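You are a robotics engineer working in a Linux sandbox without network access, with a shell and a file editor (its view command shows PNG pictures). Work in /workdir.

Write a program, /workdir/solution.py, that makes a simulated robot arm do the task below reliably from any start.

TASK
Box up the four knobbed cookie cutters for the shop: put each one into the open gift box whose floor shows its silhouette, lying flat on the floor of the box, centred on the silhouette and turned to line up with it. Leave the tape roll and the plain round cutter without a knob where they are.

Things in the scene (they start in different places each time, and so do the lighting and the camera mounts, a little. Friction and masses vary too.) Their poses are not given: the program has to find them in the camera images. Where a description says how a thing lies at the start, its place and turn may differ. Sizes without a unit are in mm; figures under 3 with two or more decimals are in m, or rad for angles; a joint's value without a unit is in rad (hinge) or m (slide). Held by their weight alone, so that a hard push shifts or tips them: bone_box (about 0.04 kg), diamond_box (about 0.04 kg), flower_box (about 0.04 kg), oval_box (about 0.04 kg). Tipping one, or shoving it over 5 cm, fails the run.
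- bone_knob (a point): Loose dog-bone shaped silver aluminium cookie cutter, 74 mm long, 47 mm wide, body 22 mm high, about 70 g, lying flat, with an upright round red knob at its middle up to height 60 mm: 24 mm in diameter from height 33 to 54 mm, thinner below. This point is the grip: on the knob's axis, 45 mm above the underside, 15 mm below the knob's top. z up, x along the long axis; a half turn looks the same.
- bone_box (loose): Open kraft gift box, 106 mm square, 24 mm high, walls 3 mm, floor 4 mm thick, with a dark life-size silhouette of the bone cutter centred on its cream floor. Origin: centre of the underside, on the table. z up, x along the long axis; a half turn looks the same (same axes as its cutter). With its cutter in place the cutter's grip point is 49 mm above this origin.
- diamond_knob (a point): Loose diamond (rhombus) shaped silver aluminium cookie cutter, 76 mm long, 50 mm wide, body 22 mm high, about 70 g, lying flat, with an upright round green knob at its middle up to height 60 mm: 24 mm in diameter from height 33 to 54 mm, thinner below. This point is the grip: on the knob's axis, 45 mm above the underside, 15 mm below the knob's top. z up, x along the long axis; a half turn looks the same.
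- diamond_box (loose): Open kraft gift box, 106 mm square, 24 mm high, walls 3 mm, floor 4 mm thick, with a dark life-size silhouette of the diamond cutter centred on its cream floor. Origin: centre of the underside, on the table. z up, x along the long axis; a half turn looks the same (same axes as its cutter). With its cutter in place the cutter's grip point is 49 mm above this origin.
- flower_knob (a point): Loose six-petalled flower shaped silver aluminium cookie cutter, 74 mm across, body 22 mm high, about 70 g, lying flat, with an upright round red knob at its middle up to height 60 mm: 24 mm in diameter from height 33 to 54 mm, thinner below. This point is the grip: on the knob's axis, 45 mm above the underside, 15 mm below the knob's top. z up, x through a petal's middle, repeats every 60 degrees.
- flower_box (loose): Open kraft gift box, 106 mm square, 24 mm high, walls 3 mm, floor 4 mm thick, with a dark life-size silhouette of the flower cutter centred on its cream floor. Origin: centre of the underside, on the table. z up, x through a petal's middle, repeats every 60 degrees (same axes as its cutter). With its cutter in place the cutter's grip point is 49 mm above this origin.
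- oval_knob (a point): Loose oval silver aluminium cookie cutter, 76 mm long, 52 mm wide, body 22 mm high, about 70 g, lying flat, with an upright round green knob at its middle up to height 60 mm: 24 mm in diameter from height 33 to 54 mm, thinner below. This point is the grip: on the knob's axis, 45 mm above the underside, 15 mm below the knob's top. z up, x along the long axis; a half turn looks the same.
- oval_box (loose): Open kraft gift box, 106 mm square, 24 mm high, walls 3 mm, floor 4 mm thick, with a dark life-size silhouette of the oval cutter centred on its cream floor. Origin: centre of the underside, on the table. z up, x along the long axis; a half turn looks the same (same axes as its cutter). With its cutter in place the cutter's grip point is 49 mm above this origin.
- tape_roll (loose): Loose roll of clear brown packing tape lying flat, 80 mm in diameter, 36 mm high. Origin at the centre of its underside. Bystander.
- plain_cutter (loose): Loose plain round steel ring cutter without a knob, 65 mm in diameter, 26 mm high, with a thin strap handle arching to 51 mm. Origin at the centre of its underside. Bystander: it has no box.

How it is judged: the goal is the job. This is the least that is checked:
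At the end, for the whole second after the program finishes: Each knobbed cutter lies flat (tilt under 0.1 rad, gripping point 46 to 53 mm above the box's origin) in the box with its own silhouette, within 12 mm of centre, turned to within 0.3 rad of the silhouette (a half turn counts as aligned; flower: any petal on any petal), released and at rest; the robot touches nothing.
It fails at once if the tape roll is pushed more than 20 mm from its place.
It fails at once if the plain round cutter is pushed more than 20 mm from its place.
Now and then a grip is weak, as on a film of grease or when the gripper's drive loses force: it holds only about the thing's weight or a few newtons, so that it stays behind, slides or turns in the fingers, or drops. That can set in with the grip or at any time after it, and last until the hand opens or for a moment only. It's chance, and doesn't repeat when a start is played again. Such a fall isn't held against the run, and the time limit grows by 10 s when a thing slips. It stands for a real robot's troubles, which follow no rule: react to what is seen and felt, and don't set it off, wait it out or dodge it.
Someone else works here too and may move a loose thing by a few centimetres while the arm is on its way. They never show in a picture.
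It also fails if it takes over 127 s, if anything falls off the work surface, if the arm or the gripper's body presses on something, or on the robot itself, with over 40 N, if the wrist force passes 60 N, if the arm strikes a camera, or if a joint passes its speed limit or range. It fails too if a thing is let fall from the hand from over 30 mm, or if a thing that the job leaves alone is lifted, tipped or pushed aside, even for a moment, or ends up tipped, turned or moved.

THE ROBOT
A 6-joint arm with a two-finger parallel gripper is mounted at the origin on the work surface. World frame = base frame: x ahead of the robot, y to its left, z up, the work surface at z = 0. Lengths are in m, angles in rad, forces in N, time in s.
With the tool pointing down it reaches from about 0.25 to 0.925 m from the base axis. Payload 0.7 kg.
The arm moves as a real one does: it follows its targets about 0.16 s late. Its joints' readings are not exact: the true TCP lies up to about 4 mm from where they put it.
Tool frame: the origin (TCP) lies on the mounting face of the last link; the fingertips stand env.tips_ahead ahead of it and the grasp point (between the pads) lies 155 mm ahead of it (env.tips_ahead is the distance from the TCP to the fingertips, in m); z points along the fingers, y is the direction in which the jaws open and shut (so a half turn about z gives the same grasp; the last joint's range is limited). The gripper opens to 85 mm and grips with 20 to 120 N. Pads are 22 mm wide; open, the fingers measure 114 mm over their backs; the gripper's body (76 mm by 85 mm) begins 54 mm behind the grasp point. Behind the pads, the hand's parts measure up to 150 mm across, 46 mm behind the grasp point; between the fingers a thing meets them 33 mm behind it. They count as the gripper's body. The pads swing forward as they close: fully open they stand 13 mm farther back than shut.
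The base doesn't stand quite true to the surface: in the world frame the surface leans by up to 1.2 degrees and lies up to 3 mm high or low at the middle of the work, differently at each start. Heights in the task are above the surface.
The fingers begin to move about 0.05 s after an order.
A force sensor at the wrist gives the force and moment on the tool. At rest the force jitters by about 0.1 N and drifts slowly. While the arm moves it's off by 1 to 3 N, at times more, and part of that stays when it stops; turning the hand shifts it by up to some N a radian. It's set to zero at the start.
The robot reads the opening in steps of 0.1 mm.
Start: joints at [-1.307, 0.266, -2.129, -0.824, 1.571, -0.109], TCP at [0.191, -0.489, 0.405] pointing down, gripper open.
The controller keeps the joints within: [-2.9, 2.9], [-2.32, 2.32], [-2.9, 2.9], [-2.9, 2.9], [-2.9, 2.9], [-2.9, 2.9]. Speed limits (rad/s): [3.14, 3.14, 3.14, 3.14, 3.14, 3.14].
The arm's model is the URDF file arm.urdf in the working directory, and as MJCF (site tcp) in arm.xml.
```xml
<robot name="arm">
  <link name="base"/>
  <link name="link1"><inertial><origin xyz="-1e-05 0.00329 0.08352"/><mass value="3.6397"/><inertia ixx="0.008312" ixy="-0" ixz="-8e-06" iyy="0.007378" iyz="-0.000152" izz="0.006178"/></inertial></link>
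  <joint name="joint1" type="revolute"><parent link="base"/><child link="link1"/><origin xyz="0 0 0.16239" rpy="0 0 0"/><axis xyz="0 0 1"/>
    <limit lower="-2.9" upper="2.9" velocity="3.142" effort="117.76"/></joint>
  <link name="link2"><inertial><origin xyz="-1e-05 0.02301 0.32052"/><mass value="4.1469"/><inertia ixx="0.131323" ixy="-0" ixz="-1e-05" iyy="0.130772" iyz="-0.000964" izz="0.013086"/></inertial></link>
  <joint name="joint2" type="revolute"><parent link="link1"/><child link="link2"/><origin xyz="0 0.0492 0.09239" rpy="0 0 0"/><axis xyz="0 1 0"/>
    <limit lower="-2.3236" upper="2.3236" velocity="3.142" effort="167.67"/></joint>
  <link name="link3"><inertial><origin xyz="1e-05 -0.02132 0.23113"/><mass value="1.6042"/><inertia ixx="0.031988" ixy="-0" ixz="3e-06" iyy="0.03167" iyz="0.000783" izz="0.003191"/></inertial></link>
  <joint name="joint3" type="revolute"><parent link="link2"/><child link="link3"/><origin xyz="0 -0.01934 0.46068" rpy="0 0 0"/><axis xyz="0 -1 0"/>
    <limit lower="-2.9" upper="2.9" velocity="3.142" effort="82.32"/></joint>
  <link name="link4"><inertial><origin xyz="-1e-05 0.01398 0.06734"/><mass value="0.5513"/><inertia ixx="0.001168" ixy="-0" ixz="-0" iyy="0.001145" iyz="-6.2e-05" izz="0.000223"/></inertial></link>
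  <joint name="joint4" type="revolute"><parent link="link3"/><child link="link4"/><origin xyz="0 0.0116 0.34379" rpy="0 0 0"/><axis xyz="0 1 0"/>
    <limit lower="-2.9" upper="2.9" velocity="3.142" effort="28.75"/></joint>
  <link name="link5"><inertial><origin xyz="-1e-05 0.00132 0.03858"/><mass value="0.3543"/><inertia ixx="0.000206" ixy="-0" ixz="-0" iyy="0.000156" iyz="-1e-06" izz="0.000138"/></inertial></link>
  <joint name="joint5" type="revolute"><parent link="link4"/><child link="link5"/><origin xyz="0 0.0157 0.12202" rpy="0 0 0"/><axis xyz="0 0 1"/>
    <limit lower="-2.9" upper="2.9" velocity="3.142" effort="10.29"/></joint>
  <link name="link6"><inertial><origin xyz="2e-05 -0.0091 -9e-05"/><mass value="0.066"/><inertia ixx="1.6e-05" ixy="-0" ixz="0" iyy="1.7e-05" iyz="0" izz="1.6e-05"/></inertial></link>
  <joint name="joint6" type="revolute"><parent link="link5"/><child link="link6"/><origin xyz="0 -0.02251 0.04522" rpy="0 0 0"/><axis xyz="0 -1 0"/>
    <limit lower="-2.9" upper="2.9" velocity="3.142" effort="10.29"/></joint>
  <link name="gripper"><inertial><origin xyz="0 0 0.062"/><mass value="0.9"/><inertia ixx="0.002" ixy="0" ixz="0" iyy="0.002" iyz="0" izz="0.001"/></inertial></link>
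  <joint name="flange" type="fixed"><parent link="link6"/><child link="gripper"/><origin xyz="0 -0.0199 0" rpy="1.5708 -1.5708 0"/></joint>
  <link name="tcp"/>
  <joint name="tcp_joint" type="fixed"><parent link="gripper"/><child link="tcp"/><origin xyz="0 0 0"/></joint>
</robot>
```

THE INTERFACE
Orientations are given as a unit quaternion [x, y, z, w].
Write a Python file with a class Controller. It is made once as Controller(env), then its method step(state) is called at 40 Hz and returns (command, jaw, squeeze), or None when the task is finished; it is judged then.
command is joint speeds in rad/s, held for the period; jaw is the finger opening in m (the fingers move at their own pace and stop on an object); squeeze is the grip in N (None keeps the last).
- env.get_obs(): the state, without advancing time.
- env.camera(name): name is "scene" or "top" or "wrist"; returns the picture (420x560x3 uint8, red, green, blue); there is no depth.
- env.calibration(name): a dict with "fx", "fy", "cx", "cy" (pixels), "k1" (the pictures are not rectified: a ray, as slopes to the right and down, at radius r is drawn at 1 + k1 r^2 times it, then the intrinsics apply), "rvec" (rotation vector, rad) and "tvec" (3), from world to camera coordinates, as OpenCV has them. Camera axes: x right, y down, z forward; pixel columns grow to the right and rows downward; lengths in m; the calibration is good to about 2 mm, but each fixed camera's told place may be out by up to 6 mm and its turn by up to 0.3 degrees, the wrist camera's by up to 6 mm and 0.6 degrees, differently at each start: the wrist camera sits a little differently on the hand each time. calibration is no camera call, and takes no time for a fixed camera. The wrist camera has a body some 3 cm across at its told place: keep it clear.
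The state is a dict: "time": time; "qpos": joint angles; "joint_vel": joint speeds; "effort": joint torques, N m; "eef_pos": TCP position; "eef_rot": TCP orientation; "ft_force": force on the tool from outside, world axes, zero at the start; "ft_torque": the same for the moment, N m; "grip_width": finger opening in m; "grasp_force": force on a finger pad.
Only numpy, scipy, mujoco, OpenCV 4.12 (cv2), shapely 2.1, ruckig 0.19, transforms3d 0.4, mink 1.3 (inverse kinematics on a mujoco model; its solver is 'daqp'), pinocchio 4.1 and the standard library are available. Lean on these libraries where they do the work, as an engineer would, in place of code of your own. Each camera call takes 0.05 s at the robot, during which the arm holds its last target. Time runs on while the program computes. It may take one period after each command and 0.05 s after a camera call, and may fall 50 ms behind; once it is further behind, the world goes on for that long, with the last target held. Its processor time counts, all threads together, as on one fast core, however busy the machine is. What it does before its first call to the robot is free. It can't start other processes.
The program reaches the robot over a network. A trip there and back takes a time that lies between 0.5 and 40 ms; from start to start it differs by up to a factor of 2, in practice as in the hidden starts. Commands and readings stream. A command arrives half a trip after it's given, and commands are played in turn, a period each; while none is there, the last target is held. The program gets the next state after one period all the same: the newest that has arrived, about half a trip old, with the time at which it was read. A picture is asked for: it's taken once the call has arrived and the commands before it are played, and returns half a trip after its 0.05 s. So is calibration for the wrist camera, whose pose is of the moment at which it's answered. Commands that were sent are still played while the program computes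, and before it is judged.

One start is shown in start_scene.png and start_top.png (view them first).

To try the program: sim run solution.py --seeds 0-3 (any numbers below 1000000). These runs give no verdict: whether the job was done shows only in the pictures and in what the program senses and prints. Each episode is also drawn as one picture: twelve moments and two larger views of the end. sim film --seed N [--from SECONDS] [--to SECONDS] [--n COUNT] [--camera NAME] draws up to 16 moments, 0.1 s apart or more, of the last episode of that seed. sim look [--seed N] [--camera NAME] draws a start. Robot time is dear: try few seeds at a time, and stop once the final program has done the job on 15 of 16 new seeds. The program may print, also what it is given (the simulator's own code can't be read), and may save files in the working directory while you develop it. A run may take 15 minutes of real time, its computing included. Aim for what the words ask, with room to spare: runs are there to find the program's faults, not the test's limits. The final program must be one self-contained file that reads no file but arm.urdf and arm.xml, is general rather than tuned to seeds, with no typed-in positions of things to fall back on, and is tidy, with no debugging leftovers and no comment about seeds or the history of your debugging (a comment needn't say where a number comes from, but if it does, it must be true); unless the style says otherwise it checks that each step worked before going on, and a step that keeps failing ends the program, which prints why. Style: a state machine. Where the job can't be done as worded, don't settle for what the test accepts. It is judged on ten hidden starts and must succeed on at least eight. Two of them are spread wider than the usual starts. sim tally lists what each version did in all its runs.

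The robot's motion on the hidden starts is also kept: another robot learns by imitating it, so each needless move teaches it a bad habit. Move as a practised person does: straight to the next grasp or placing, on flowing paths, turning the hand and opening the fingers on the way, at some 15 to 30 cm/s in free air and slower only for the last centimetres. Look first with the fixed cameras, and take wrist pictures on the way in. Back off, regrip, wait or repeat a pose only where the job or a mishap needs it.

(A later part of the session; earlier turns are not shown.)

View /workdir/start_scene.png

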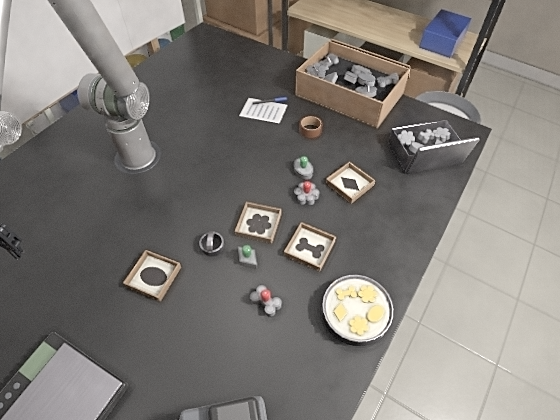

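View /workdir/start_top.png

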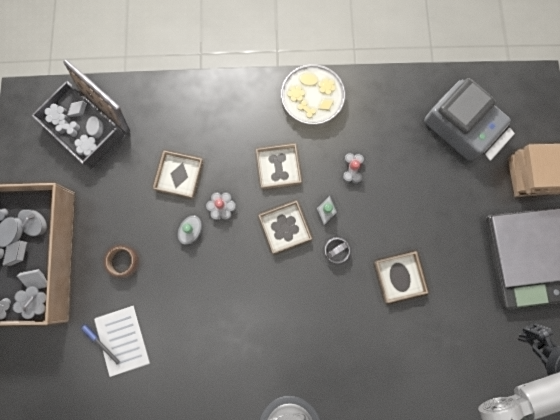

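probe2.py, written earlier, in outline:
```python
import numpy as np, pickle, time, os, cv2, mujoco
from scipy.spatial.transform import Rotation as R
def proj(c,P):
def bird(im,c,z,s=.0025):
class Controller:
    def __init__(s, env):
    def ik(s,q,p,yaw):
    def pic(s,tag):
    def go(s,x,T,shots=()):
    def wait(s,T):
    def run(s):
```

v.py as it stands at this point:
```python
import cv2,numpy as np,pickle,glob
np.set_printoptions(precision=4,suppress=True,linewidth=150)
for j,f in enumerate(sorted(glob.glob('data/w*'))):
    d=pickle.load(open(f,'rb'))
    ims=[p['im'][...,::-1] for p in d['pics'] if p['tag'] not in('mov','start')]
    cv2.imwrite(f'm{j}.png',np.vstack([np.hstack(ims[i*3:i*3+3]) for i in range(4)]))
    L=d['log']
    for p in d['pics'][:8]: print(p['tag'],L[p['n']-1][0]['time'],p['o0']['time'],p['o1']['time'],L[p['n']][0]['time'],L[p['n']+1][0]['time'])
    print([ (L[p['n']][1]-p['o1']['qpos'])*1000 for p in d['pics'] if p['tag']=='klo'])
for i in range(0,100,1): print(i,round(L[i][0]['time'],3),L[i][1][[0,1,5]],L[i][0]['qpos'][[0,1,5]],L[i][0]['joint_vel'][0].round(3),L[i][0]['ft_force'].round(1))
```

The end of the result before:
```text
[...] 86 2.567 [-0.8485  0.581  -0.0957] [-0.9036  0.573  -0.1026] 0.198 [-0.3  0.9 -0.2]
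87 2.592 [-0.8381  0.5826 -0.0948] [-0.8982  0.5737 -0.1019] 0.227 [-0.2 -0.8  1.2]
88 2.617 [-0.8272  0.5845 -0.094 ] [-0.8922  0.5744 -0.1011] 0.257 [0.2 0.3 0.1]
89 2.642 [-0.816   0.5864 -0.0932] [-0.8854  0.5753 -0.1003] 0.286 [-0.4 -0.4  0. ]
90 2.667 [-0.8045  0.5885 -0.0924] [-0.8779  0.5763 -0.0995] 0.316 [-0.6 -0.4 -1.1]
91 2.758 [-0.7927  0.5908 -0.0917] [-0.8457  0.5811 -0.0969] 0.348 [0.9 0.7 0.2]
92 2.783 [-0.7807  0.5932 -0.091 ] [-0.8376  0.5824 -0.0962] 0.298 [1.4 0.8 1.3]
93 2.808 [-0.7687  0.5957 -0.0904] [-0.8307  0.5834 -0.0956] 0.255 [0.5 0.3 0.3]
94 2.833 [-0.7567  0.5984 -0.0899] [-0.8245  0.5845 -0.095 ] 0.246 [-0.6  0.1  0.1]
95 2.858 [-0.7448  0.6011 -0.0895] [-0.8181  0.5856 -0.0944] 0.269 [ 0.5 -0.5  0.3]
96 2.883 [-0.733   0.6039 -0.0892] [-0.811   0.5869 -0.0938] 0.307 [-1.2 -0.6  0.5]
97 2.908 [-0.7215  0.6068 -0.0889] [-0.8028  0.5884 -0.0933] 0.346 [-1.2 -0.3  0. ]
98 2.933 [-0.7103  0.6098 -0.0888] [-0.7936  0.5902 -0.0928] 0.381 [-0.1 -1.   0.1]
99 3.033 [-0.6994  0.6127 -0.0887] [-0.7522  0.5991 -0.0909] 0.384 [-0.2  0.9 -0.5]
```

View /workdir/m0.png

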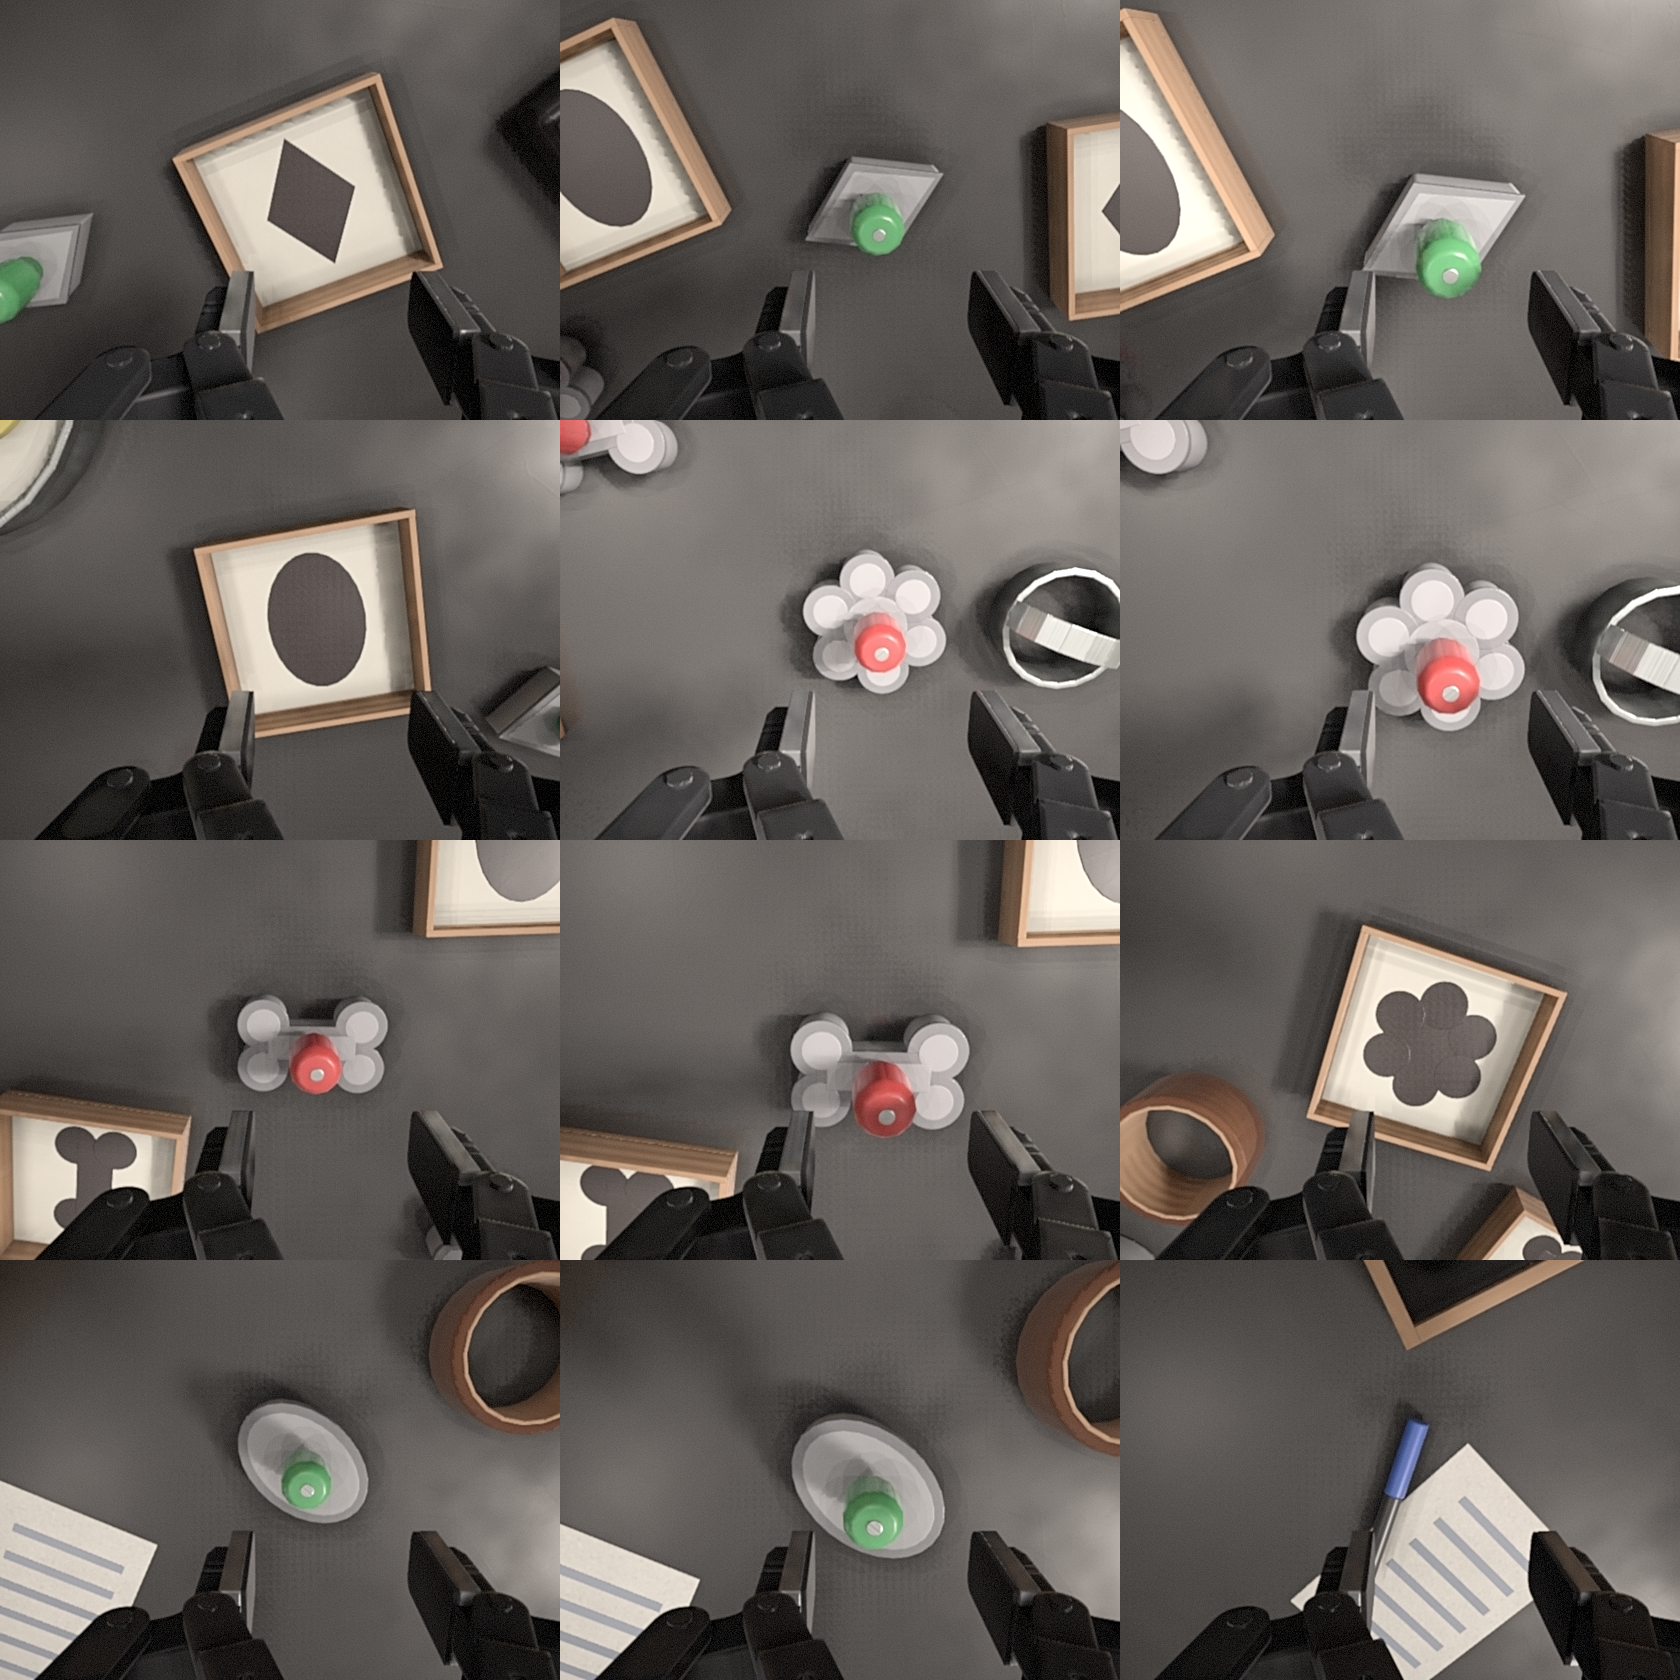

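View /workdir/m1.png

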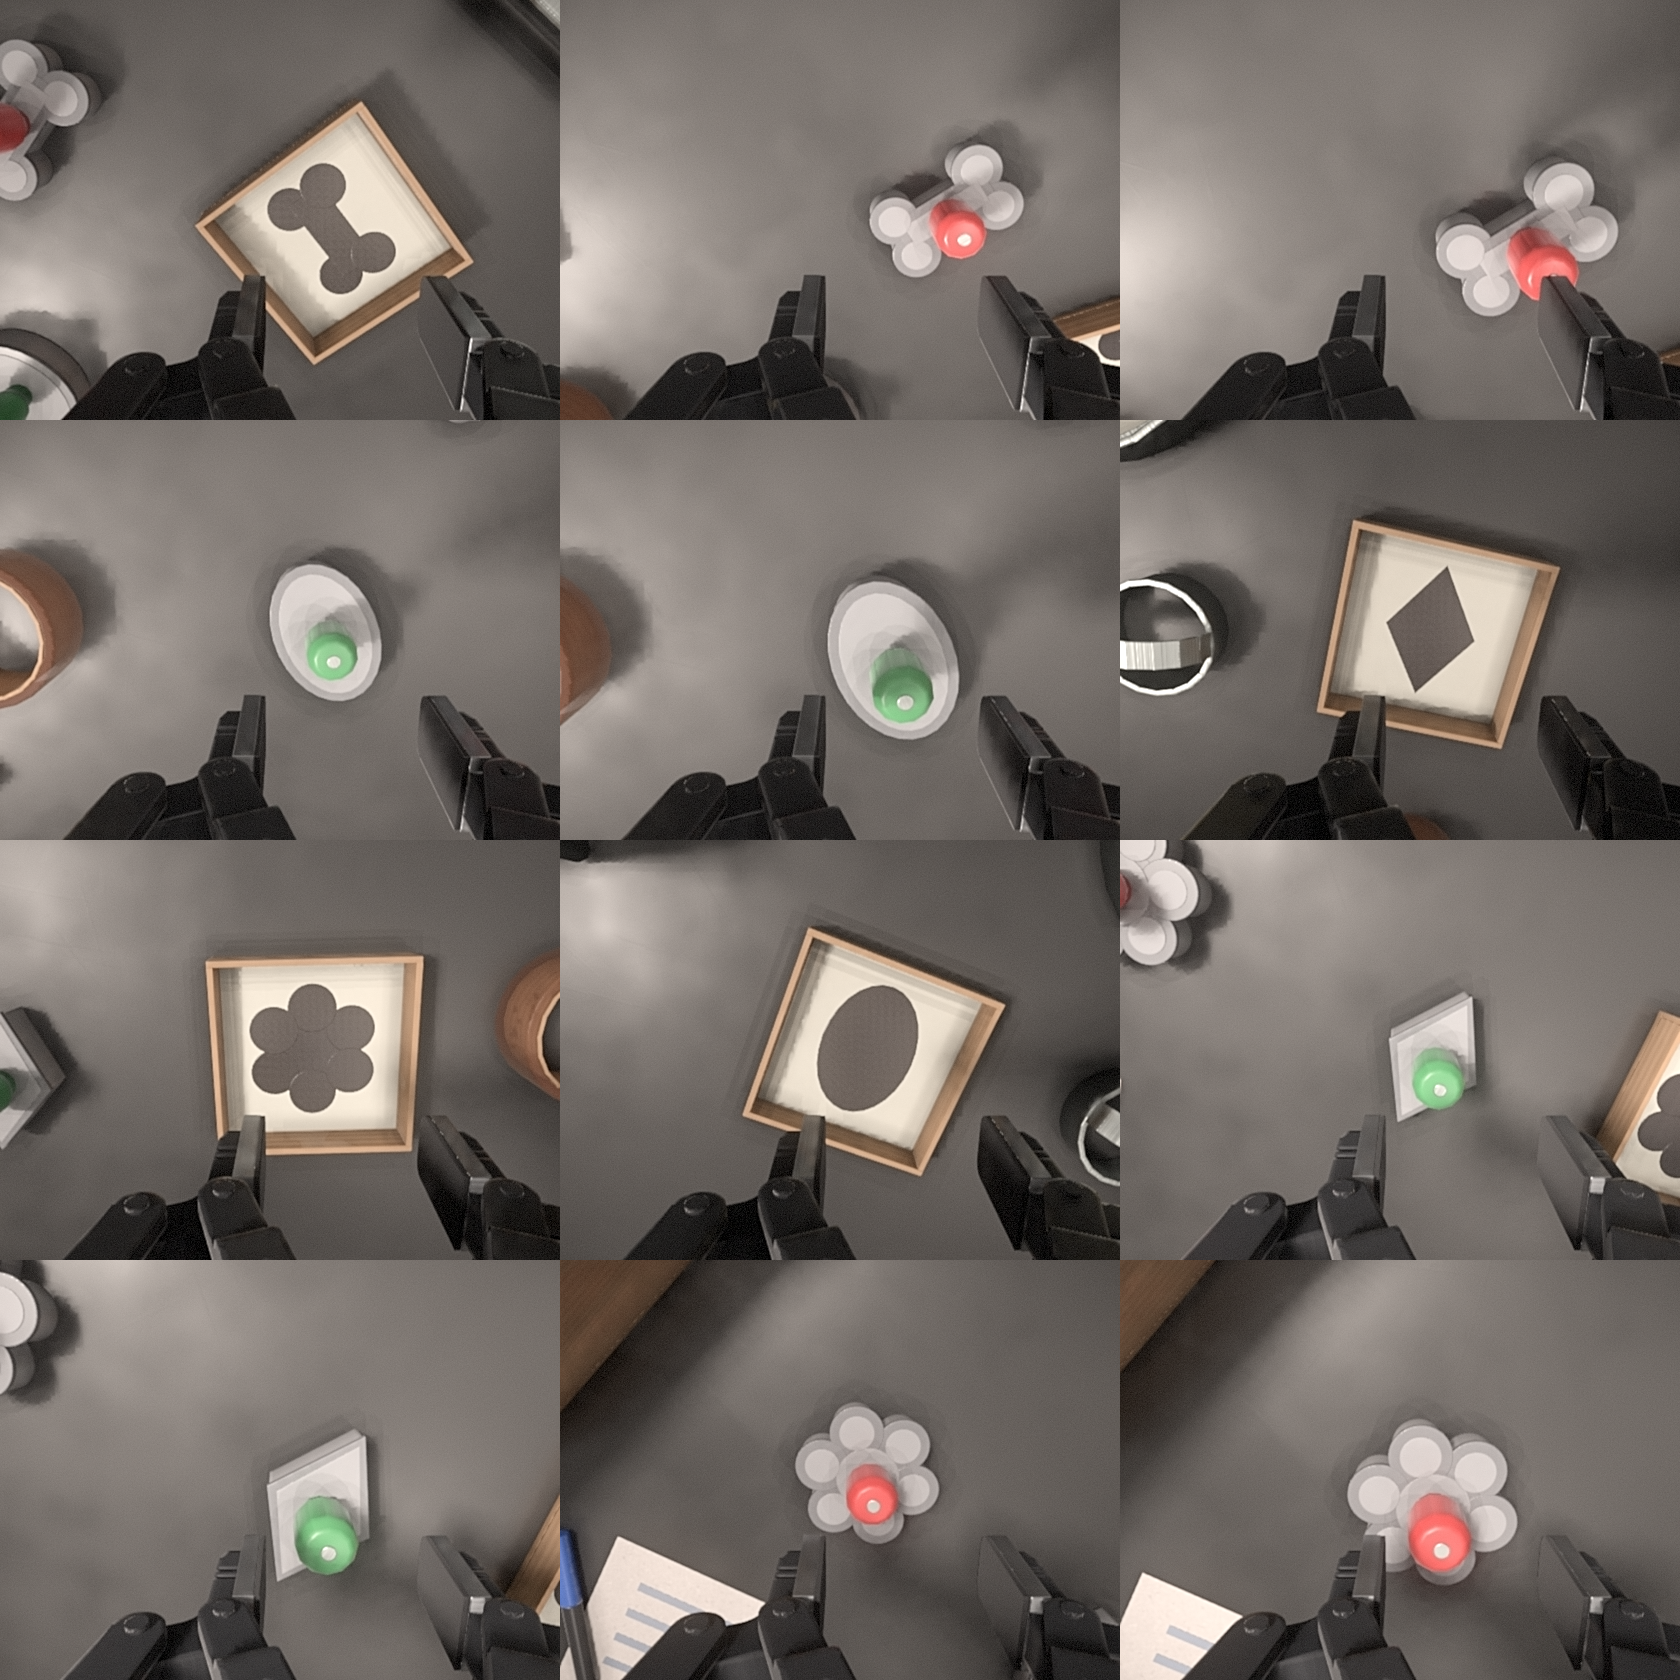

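```bash
cd /workdir; cat > v.py <<'E'
import cv2,numpy as np,pickle,glob
from scipy.spatial.transform import Rotation as R
from probe2 import proj
D=[pickle.load(open(f,'rb')) for f in sorted(glob.glob('data/w*'))]
ims=[p['im'][120:330,230:440,::-1] for d in D for p in d['pics'] if p['tag']=='klo']
ims=[cv2.resize(i,None,fx=2.2,fy=2.2,interpolation=cv2.INTER_CUBIC) for i in ims]
cv2.imwrite('m0.png',np.vstack([np.hstack(ims[:4]),np.hstack(ims[4:])]))
W=[pickle.load(open(f,'rb')) for f in sorted(glob.glob('data/p*'))]
ims=[w['wrist'][0] for w in W]+[d['pics'][0]['im'] for d in D]
o=W[0]['obs'];c=W[0]['wrist'][1]
P=np.array([[x,y,z] for x in(.011,-.011) for y in(-.0427,.0427) for z in (.1604,.1604-.0375)])
uv=proj(c,R.from_quat(o['eef_rot']).apply(P)+o['eef_pos']);print(uv)
out=[]
for i in ims:
    i=cv2.resize(((i[...,::-1]/255)**.7*255).astype('u1'),None,fx=3,fy=3,interpolation=cv2.INTER_CUBIC)
    for u in uv: cv2.circle(i,(int(u[0]*3+1),int(u[1]*3+1)),3,(0,0,255),-1)
    out.append(np.hstack([i[270*3:,90*3:210*3],i[270*3:,430*3:]]))
cv2.imwrite('m1.png',np.vstack([np.hstack(out[k:k+2]) for k in(0,2,4)]))
E
python3 v.py
```

View /workdir/m0.png

View /workdir/m1.png

```text
[[199.31801597 276.69479646]
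 [171.98930527 348.930298  ]
 [475.94477017 276.72214065]
 [540.07749681 348.94227109]
 [202.90132204 338.60167414]
 [178.26330915 425.99695242]
 [467.50866057 338.6293024 ]
 [525.32546905 426.00323221]]
```

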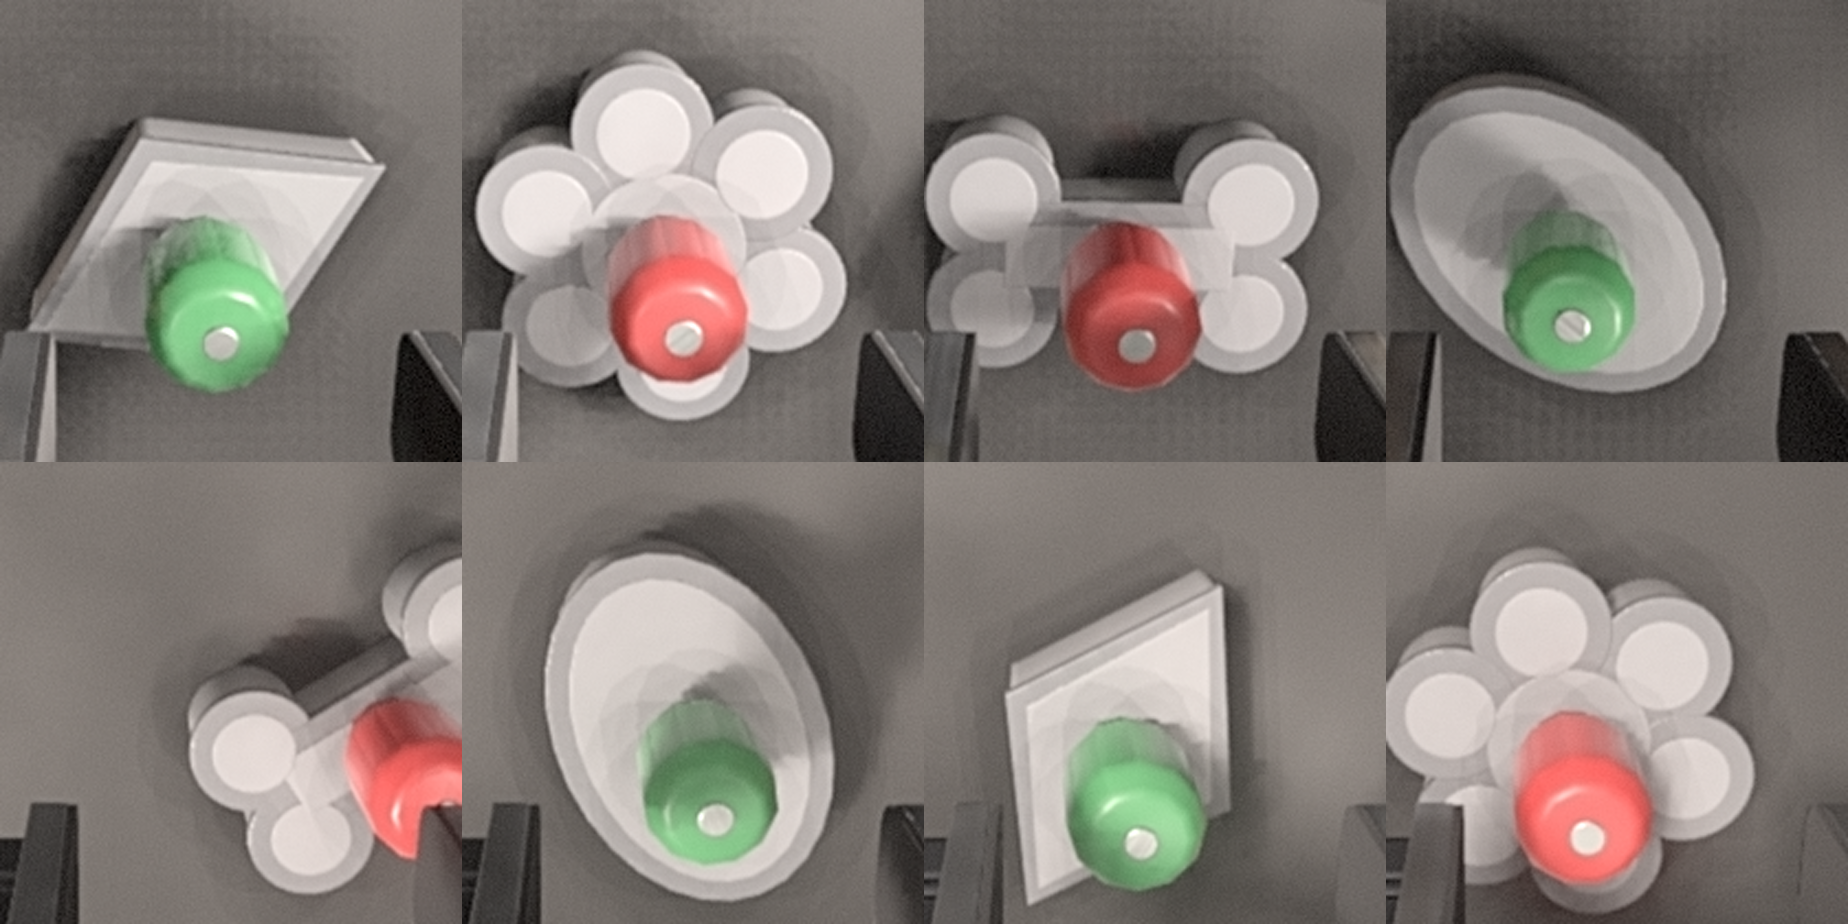

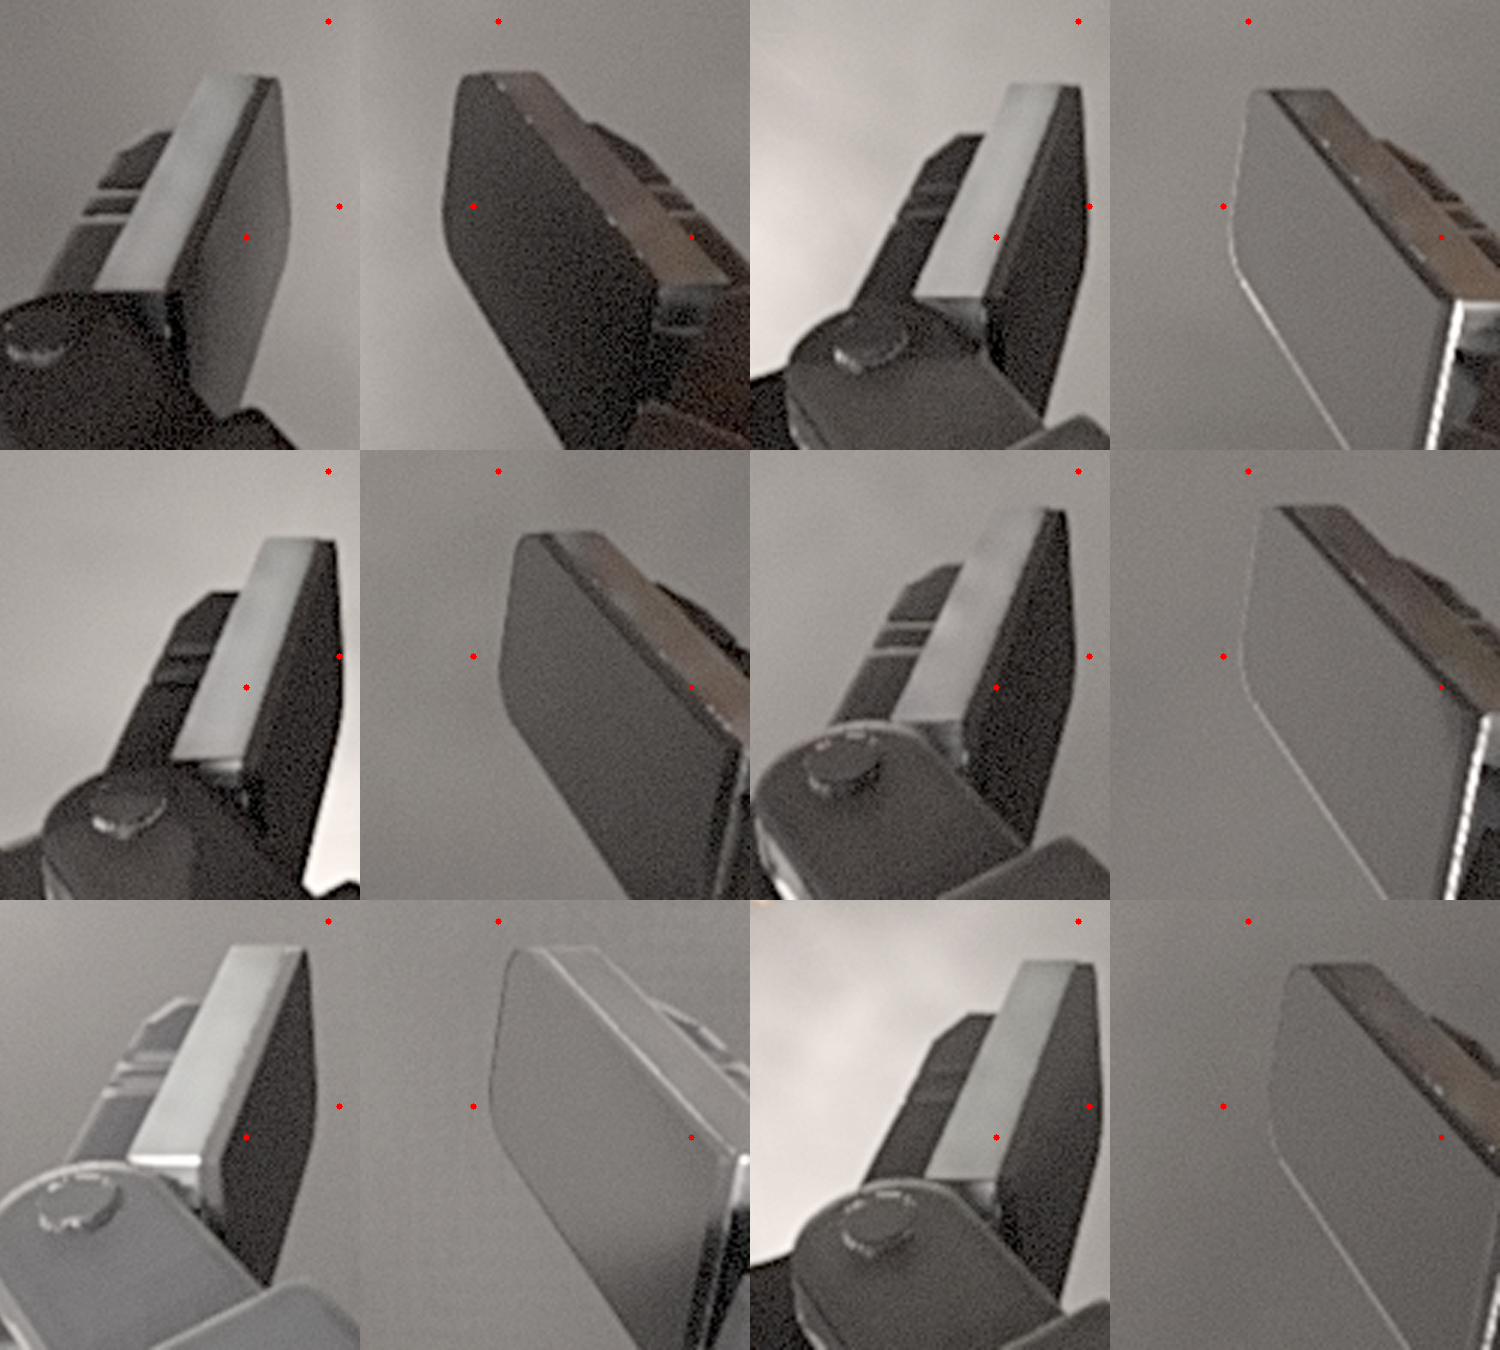

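```bash
cd /workdir; cat > v.py <<'E'
import cv2,numpy as np,pickle,glob
from scipy.spatial.transform import Rotation as R
from probe2 import proj
D=[pickle.load(open(f,'rb')) for f in sorted(glob.glob('data/w*'))]
def T(o):
    M=np.eye(4);M[:3,:3]=R.from_quat(o['eef_rot']).as_matrix();M[:3,3]=o['eef_pos'];return M
out=[]
for d in D[:1]:
  c=d['cal']['wrist'];T0=T(d['o'])
  for tag,z in(('klo',.022),('bhi',.004)):
    for p in d['pics']:
      if p['tag']!=tag: continue
      M=T(p['o1']);s=.00025
      X,Y=np.meshgrid(np.arange(.06,-.06,-s),np.arange(-.06,.06,s),indexing='ij')
      P=np.c_[X.ravel(),Y.ravel(),np.full(X.size,M[2,3]-z),np.ones(X.size)]
      uv=proj(c,(P@T0.T)[:,:3]).reshape(*X.shape,2).astype('f4')
      out.append(cv2.remap(p['im'][...,::-1],uv,None,cv2.INTER_CUBIC))
cv2.imwrite('m0.png',np.vstack([np.hstack(out[:4]),np.hstack(out[4:])]))
ims=[p['im'][...,::-1] for p in D[1]['pics'] if p['tag']=='mov']
cv2.imwrite('m1.png',np.vstack([np.hstack(ims[k:k+3]) for k in(2,5)]))
E
python3 v.py
```

View /workdir/m0.png

View /workdir/m1.png

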